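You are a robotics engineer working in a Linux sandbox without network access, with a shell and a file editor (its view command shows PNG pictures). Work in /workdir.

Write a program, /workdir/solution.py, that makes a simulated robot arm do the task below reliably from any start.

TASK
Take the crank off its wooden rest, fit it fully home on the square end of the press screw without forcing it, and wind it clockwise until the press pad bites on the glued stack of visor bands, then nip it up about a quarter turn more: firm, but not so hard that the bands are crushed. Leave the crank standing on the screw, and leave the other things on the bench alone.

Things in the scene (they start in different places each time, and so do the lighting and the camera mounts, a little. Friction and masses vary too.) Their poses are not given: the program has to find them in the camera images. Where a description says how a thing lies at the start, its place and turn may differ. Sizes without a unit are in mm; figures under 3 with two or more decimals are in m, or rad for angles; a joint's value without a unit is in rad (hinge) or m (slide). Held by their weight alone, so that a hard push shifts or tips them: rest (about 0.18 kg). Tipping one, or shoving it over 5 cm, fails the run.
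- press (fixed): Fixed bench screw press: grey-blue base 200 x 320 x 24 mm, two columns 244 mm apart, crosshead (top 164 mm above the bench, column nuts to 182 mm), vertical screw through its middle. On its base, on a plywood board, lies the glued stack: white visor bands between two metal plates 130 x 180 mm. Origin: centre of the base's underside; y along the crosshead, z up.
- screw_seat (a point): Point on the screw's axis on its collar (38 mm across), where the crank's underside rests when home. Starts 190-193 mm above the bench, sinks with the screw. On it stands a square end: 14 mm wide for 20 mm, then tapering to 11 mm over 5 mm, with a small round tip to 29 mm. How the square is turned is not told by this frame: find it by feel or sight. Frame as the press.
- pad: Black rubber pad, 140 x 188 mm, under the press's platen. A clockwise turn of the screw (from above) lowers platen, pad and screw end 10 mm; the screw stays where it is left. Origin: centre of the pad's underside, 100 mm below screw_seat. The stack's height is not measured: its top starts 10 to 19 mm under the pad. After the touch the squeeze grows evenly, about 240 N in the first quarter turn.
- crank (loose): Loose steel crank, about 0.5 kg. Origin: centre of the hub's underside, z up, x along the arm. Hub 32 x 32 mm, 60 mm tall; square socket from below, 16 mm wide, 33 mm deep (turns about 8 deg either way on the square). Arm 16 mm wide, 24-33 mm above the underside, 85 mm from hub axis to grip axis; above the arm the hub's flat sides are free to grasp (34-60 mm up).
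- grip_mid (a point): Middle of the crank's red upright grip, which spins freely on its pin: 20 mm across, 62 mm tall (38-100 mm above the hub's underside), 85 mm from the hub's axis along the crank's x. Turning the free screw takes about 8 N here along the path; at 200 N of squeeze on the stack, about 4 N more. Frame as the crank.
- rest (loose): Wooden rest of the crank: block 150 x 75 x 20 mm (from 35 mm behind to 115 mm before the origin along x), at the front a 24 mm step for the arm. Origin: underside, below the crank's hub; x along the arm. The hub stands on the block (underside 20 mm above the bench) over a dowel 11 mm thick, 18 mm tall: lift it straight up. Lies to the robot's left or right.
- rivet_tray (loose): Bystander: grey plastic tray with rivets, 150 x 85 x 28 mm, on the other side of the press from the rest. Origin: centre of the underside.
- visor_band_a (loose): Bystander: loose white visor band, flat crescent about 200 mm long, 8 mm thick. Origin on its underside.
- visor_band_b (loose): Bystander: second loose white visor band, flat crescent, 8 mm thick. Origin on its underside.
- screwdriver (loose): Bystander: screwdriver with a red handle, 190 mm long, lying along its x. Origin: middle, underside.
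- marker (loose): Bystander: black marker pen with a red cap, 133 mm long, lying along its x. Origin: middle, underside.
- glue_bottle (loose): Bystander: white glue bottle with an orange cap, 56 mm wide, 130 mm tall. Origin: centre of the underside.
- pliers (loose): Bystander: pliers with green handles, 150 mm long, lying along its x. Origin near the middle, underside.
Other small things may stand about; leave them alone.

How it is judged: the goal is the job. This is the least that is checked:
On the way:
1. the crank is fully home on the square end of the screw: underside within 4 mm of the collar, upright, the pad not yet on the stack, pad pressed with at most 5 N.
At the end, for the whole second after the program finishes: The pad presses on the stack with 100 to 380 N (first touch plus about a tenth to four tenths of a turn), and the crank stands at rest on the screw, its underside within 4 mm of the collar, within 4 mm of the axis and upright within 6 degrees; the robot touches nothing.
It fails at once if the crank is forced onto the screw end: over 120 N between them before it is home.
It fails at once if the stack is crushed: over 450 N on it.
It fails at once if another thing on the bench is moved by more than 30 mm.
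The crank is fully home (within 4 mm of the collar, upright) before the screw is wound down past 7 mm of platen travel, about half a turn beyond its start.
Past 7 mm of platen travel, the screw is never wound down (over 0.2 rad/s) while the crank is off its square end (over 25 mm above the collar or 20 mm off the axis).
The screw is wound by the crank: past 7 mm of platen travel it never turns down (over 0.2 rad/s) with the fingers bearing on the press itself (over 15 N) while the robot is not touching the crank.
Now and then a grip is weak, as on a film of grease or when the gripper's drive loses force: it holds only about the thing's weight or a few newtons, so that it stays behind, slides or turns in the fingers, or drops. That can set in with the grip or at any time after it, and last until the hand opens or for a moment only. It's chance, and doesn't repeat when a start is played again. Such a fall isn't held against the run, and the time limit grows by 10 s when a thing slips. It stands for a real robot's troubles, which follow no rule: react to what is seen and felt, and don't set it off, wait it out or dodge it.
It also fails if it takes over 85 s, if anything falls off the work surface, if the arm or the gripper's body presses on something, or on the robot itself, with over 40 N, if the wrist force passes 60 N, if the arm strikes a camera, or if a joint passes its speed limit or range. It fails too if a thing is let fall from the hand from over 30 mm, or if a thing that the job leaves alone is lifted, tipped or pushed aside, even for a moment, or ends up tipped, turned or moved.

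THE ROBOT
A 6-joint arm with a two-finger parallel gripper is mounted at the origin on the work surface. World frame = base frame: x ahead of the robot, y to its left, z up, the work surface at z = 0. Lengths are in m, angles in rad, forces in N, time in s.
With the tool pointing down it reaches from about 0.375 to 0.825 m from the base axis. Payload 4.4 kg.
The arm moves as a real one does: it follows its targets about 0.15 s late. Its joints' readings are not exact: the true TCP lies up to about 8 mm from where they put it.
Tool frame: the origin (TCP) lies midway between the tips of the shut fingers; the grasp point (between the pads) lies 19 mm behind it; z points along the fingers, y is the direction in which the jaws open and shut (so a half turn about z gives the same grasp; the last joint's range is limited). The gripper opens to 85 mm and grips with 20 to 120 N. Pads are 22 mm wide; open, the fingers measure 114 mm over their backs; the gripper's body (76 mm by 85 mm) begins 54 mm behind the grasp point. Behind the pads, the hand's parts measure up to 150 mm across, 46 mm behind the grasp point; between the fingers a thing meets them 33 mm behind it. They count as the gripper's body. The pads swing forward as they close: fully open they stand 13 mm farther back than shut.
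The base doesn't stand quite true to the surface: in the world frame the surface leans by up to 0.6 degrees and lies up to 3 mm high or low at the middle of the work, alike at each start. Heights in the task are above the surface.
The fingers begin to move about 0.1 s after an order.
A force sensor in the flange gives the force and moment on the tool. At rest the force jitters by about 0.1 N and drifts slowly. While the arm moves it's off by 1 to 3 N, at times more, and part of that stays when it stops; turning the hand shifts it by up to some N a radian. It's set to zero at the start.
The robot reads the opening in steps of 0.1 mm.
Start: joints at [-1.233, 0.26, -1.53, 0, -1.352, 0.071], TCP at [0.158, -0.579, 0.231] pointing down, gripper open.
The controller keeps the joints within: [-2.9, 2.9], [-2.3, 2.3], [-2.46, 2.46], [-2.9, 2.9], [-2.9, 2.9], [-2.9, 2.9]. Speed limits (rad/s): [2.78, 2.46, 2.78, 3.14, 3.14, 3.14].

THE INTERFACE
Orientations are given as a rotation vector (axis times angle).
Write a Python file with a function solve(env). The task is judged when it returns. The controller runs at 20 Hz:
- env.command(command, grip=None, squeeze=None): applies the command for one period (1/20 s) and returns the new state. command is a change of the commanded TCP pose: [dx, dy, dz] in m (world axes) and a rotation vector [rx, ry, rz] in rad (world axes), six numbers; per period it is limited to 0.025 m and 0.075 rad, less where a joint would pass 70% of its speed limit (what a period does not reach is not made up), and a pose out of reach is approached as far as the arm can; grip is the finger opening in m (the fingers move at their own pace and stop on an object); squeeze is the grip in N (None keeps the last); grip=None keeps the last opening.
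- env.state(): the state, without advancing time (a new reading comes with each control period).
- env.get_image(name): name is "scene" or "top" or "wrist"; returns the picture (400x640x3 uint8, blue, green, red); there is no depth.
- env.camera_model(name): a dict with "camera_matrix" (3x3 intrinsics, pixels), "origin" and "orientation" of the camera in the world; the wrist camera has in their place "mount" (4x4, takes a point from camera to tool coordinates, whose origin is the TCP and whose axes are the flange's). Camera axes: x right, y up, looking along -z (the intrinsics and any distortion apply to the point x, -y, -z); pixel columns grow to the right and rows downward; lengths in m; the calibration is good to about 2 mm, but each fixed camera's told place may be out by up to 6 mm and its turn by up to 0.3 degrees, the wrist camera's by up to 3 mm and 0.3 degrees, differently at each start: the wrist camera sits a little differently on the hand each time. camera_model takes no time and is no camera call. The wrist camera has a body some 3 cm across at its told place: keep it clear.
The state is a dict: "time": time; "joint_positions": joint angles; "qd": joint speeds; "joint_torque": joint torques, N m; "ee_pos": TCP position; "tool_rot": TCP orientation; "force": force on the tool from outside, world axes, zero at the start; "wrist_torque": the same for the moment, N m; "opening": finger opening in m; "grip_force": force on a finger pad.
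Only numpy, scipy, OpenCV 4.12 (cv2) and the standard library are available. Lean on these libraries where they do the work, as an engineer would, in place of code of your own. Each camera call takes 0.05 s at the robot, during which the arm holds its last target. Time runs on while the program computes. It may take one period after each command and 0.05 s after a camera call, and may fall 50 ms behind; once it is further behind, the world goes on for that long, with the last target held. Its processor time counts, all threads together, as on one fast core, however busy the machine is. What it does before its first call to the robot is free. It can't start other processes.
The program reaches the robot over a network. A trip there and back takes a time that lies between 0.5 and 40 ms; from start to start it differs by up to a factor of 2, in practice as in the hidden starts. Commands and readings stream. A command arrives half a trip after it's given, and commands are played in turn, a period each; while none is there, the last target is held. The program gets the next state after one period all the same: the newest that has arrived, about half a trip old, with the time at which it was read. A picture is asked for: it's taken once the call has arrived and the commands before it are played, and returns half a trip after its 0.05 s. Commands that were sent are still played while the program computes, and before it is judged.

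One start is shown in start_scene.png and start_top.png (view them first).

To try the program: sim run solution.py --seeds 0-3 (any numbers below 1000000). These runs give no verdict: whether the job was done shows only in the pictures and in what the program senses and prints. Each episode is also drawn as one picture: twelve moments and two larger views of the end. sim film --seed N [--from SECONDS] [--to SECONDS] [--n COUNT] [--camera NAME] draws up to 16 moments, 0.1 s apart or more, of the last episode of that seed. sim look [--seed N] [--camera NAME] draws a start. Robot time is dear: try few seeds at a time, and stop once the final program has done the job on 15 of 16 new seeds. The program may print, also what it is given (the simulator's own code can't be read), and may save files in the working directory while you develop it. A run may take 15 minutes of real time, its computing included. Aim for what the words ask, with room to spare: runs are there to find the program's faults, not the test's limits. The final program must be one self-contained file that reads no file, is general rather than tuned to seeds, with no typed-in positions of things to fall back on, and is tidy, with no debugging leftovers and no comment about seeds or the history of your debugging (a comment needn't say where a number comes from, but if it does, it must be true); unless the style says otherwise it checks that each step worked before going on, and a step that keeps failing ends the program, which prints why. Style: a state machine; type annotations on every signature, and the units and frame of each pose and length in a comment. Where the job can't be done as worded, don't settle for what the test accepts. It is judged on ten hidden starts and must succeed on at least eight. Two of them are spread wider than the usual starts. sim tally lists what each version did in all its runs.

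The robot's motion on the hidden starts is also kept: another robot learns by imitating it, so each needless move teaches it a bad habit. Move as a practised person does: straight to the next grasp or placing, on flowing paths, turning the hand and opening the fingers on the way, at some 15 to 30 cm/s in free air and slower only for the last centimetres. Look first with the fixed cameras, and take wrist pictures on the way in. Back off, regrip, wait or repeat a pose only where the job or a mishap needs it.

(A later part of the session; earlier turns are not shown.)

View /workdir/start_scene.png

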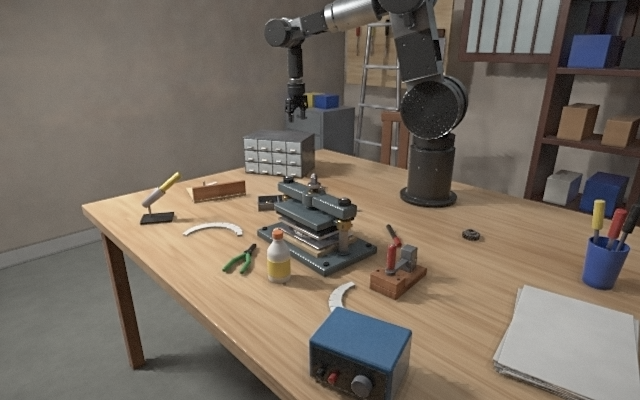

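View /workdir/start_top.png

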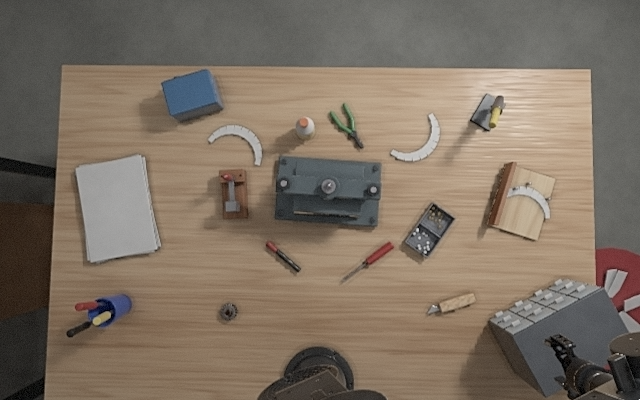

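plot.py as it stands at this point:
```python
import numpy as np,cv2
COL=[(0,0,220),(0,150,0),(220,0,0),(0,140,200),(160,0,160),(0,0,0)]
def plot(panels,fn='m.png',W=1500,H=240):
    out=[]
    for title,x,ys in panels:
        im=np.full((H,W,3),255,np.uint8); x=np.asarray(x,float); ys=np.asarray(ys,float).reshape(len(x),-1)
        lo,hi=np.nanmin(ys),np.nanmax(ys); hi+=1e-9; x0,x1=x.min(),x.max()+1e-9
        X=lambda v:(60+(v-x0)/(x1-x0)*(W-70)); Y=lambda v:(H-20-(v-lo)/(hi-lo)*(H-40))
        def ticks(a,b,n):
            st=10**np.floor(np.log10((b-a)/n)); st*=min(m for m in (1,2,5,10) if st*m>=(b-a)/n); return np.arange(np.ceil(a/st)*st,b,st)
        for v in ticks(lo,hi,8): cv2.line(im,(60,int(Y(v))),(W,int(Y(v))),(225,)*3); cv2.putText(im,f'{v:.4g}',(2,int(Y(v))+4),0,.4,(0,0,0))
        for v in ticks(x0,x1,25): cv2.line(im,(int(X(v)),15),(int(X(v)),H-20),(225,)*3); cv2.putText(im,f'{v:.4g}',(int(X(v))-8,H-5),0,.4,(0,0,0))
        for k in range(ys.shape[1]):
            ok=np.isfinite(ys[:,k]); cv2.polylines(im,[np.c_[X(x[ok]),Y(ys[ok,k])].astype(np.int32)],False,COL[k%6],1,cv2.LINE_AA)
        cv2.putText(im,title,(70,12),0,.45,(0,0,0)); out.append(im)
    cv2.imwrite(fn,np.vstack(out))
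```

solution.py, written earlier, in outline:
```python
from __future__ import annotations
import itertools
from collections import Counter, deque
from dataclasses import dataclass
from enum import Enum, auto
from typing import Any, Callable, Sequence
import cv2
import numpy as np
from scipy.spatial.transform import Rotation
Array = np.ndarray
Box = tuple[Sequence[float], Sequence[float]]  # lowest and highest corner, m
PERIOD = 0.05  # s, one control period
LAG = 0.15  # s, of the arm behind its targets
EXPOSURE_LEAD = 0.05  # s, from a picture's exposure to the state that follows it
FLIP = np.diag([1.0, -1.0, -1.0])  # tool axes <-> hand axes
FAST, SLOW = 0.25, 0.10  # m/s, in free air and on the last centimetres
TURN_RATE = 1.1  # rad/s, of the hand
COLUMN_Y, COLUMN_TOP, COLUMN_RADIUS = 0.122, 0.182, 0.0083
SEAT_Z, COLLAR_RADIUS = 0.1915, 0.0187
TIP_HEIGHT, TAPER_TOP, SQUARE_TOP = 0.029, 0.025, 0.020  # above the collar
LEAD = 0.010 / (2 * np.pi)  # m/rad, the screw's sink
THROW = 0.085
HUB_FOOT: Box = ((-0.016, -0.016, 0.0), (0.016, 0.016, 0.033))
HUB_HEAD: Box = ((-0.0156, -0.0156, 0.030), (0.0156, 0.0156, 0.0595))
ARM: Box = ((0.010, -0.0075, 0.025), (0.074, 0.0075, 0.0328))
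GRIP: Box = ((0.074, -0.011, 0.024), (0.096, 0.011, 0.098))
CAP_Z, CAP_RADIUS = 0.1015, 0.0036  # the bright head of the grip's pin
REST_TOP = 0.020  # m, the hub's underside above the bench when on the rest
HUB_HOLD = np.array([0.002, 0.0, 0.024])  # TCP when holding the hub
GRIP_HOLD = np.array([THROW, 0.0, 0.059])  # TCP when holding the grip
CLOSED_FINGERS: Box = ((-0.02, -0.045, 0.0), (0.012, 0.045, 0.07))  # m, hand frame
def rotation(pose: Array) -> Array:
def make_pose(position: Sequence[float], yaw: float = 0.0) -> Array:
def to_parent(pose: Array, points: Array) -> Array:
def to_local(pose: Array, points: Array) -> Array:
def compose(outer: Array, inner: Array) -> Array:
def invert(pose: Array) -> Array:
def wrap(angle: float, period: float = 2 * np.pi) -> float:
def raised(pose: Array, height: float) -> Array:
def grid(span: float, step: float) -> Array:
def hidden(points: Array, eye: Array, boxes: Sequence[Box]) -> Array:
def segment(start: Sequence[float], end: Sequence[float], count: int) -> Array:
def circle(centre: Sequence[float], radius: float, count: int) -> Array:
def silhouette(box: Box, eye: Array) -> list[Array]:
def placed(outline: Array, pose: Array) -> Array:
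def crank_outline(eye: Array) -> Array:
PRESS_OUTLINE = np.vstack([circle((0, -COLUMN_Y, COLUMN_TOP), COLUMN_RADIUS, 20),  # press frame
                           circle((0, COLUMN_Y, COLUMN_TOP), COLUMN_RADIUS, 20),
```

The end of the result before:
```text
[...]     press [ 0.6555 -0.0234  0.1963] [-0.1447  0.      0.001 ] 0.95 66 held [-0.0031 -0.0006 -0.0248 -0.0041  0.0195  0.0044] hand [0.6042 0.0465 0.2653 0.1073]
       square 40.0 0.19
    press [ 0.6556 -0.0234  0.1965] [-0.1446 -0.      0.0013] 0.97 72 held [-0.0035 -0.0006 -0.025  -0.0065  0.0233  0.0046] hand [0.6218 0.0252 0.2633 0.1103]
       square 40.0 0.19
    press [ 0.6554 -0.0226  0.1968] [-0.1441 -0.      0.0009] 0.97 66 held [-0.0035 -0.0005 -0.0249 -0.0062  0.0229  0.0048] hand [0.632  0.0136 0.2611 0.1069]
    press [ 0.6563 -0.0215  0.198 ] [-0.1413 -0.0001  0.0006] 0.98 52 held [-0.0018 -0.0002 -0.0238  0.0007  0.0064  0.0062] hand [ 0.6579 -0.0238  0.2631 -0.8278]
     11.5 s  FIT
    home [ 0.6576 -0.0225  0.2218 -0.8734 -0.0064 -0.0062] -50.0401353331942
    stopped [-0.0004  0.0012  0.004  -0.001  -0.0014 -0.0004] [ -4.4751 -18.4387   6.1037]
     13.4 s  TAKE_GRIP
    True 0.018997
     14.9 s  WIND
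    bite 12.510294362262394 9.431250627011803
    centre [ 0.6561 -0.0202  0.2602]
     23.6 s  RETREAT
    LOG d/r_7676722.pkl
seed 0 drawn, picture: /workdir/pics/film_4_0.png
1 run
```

```bash
cd /workdir; cat > show.py <<'E'
import pickle,glob,sys,numpy as np
from plot import plot
from solution import *
fn=sys.argv[1]; D=pickle.load(open(fn,'rb')); L=D['log']
if len(sys.argv)>2: L=[l for l in L if float(sys.argv[2])<=l['time']<=float(sys.argv[3])]
g=lambda k:np.array([l[k] for l in L]);t=g('time');T=g('target');P=g('ee_pos')
lag=np.array([np.interp(t-.12,t,T[:,k]) for k in range(3)]).T
plot([('F',t,g('force')-g('zero')),('M',t,g('wrist_torque')),('z, target z',t,np.c_[P[:,2],T[:,2]]),('err mm',t,np.clip(1e3*(P-lag),-8,8)),('trim',t,1e3*g('trim')),('speed',t[1:],np.linalg.norm(np.diff(P,axis=0),axis=1)/np.diff(t)),('opening mm, grip force',t,np.c_[g('opening')*1e3,g('grip_force')])],'m.png',H=200)
E
cat > wshow.py <<'E'
import pickle,glob,sys,numpy as np
from plot import plot
pan=[]
for fn in sys.argv[1:]:
    D=pickle.load(open(fn,'rb')); L=D['log']; c=D['job']['centre']
    L=[l for l in L if l['opening']<.023 and l['grip_force']>5]
    g=lambda k:np.array([l[k] for l in L]);P=g('ee_pos')-c;F=g('force')-g('zero');M=g('wrist_torque');M=M-M[0]
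    b=np.unwrap(np.arctan2(P[:,1],P[:,0]));th=(b[0]-b)/2/np.pi;r=np.c_[np.cos(b),np.sin(b)];tn=np.c_[-r[:,1],r[:,0]]
    pan.append((fn+' Fr Ft Fz',th,np.c_[(F[:,:2]*r).sum(1),(F[:,:2]*tn).sum(1),F[:,2]]))
    if len(sys.argv)<4:
        pan.append(('Ft',th,(F[:,:2]*tn).sum(1)))
        pan.append(('Mr Mt Mz',th,np.c_[(M[:,:2]*r).sum(1),(M[:,:2]*tn).sum(1),M[:,2]]))
        T=g('target')[:,:3]-c
        pan.append(('radius, z, cmd r, cmd z',th,1e3*np.c_[np.hypot(*P[:,:2].T)-.085,P[:,2]+.01*th,np.hypot(*T[:,:2].T)-.085,T[:,2]+.01*th]))
plot(pan,'m2.png',H=260 if len(pan)<7 else 200)
E
python3 show.py d/r_7676722.pkl; python3 wshow.py d/r_7676722.pkl
```

View /workdir/m.png

View /workdir/m2.png

View /workdir/pics/film_4_0.png

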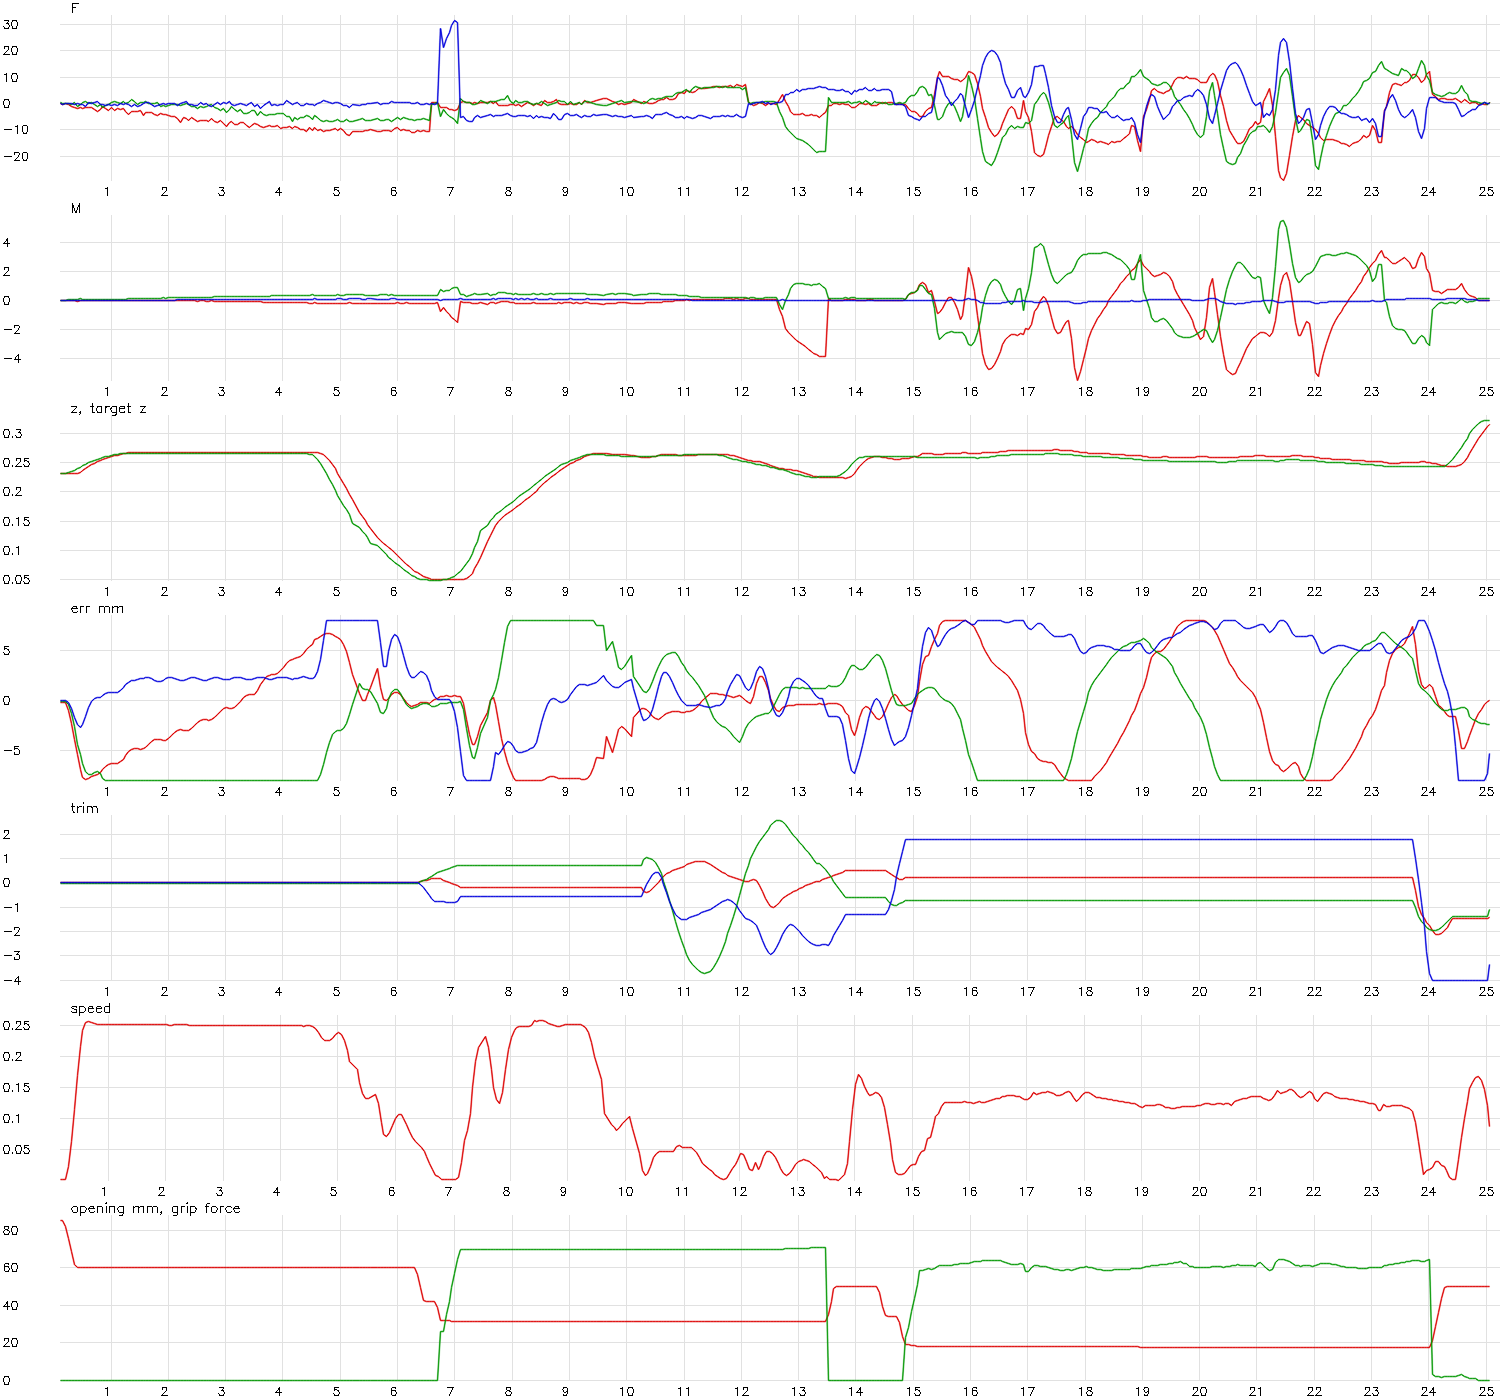

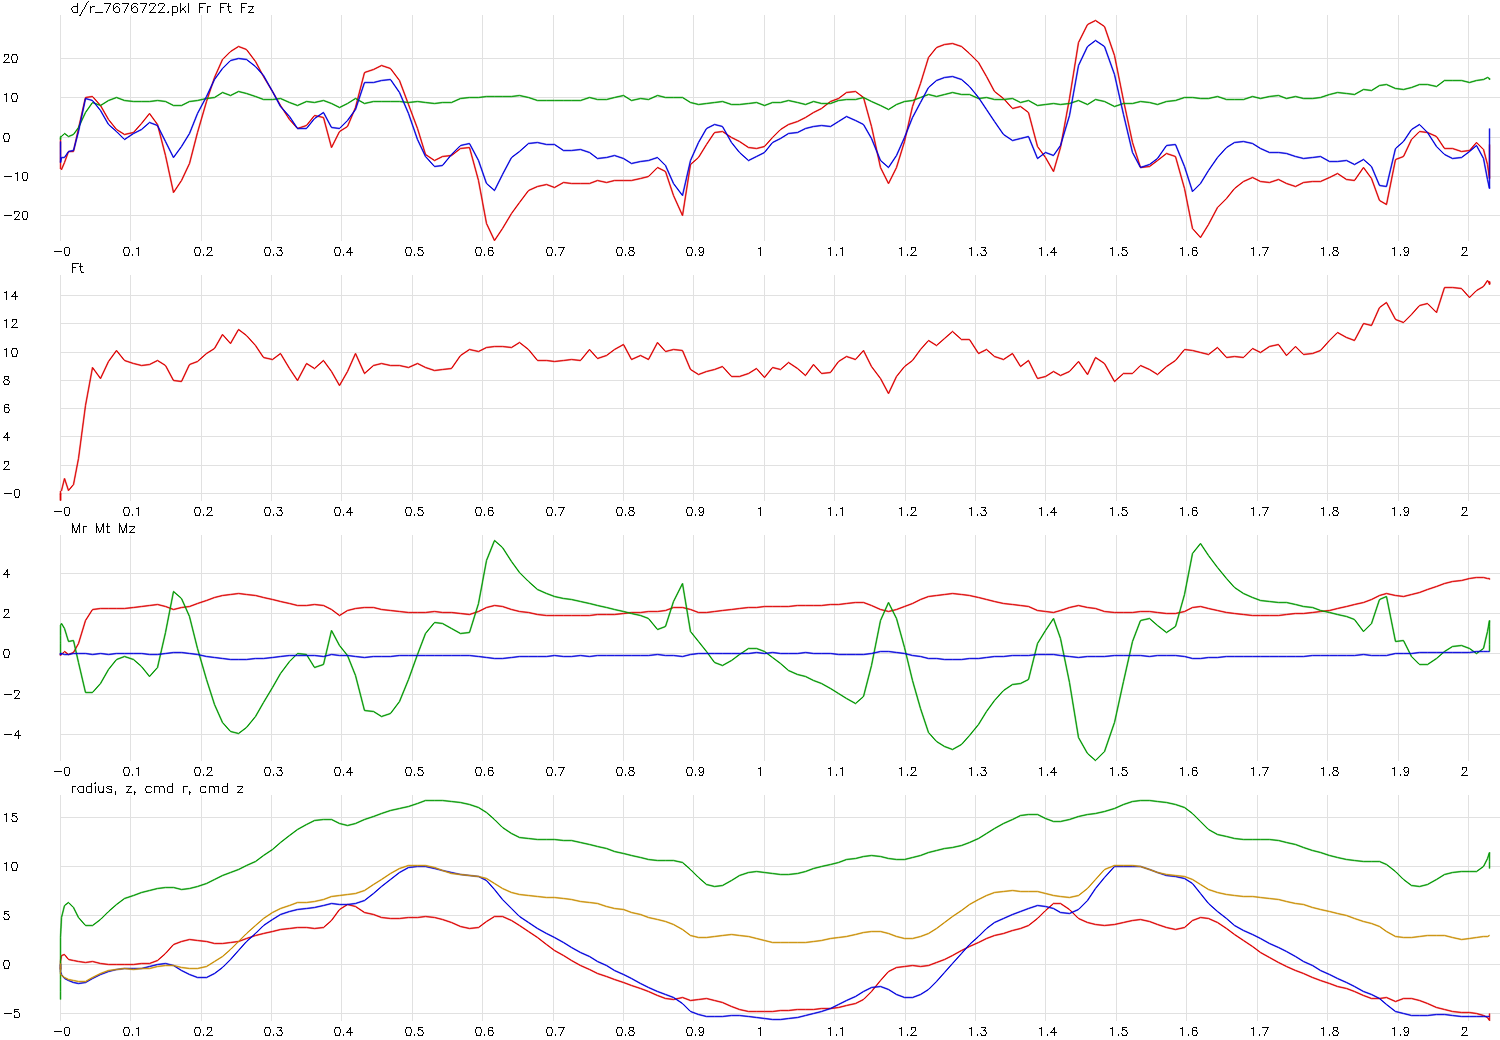

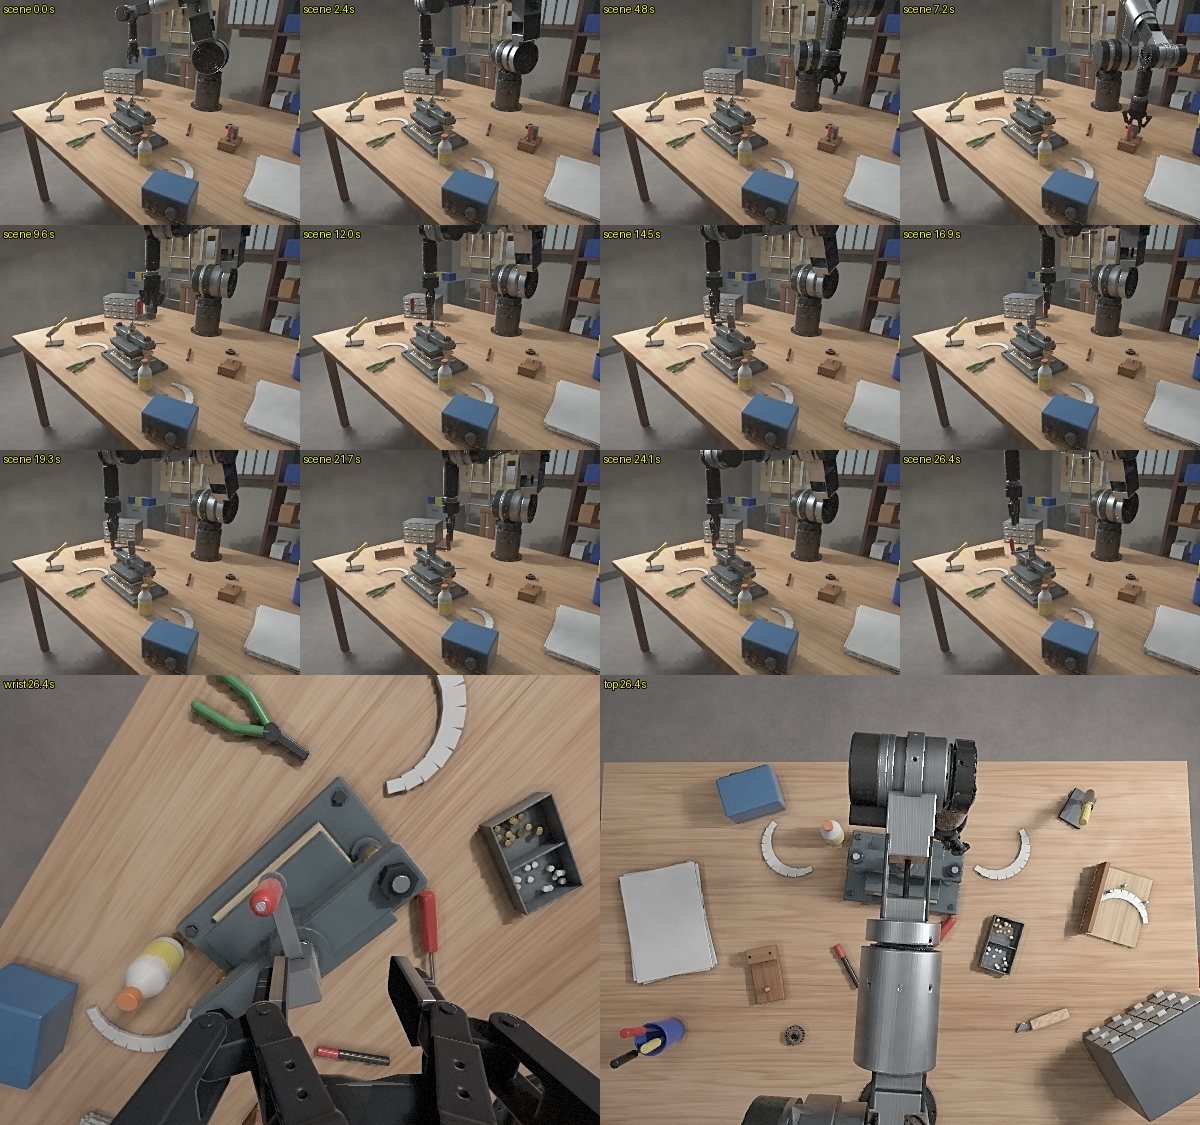

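```bash
cd /workdir; cat > kin.py <<'E'
import pickle,glob,numpy as np
from scipy.optimize import least_squares
from scipy.spatial.transform import Rotation as Rot
np.set_printoptions(precision=5,suppress=True,linewidth=200)
P1=pickle.load(open(glob.glob('d/p1*')[0],'rb'))['log']
q=np.array([l['joint_positions'] for l in P1]);p=np.array([l['ee_pos'] for l in P1])
r=p[:,0]*np.cos(q[:,0])+p[:,1]*np.sin(q[:,0]);lat=-p[:,0]*np.sin(q[:,0])+p[:,1]*np.cos(q[:,0])
a1=q[:,1];a2=q[:,1]-q[:,2];a3=a2-q[:,4]
def basis(a1,a2,a3):
    o=np.ones_like(a1);z=0*o
    return np.c_[np.sin(a1),np.sin(a2),np.cos(a2),np.sin(a3),z,o],np.c_[np.cos(a1),np.cos(a2),-np.sin(a2),np.cos(a3),o,z]
A,B=basis(a1,a2,a3);x=np.linalg.lstsq(np.vstack([A,B]),np.r_[r,p[:,2]],rcond=None)[0];LAT=lat.mean()
def ik(P,yaw):
    out=[];g=np.array([.3,1.8])
    for p_,y in zip(P,yaw):
        rr=np.sqrt(p_[0]**2+p_[1]**2-LAT**2);q1=np.arctan2(p_[1],p_[0])-np.arctan2(LAT,rr)
        f=lambda v:[(b@x)[0]-w for b,w in zip(basis(v[:1],v[1:],np.array([np.pi])),(rr,p_[2]))]
        g=least_squares(f,g).x;out.append([q1,g[0],g[0]-g[1],0,g[1]-np.pi,q1-y])
    return np.array(out)
if __name__=='__main__':
    from plot import plot
    print(x,LAT,lat.std(),np.std(A@x-r),np.std(B@x-p[:,2]),a3.mean())
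    t=np.array([l['time'] for l in P1]);Q=ik([l['cp'] for l in P1],[np.arctan2(l['cR'][1,0],l['cR'][0,0]) for l in P1])
    pan=[]
    def add(t,Q,q):
        for j in (0,1,2):
            e=q[:,j]-np.interp(t-.15,t,Q[:,j]);v=np.gradient(q[:,j],t)
            pan.append((f'j{j+1} err mrad / v*10',t,np.c_[np.clip(1e3*e,-12,12),np.clip(v*10,-12,12)]))
    add(t,Q,q)
    L=pickle.load(open('d/r_7676722.pkl','rb'))['log'];g=lambda k:np.array([l[k] for l in L])
    add(g('time'),ik(np.array([.1581,-.5785,.2307])+np.cumsum(g('cmd')[:,:3],0),g('target')[:,3]),g('joint_positions'))
    plot(pan,H=250,W=1900)
E
python3 kin.py
```

View /workdir/m.png

```text
[ 0.3758   0.514   -0.00004  0.3655   0.34533  0.00016] -0.042777565232943515 0.00018122784417374396 3.692628684732635e-06 2.1318197739120818e-05 3.1405511950786993
```

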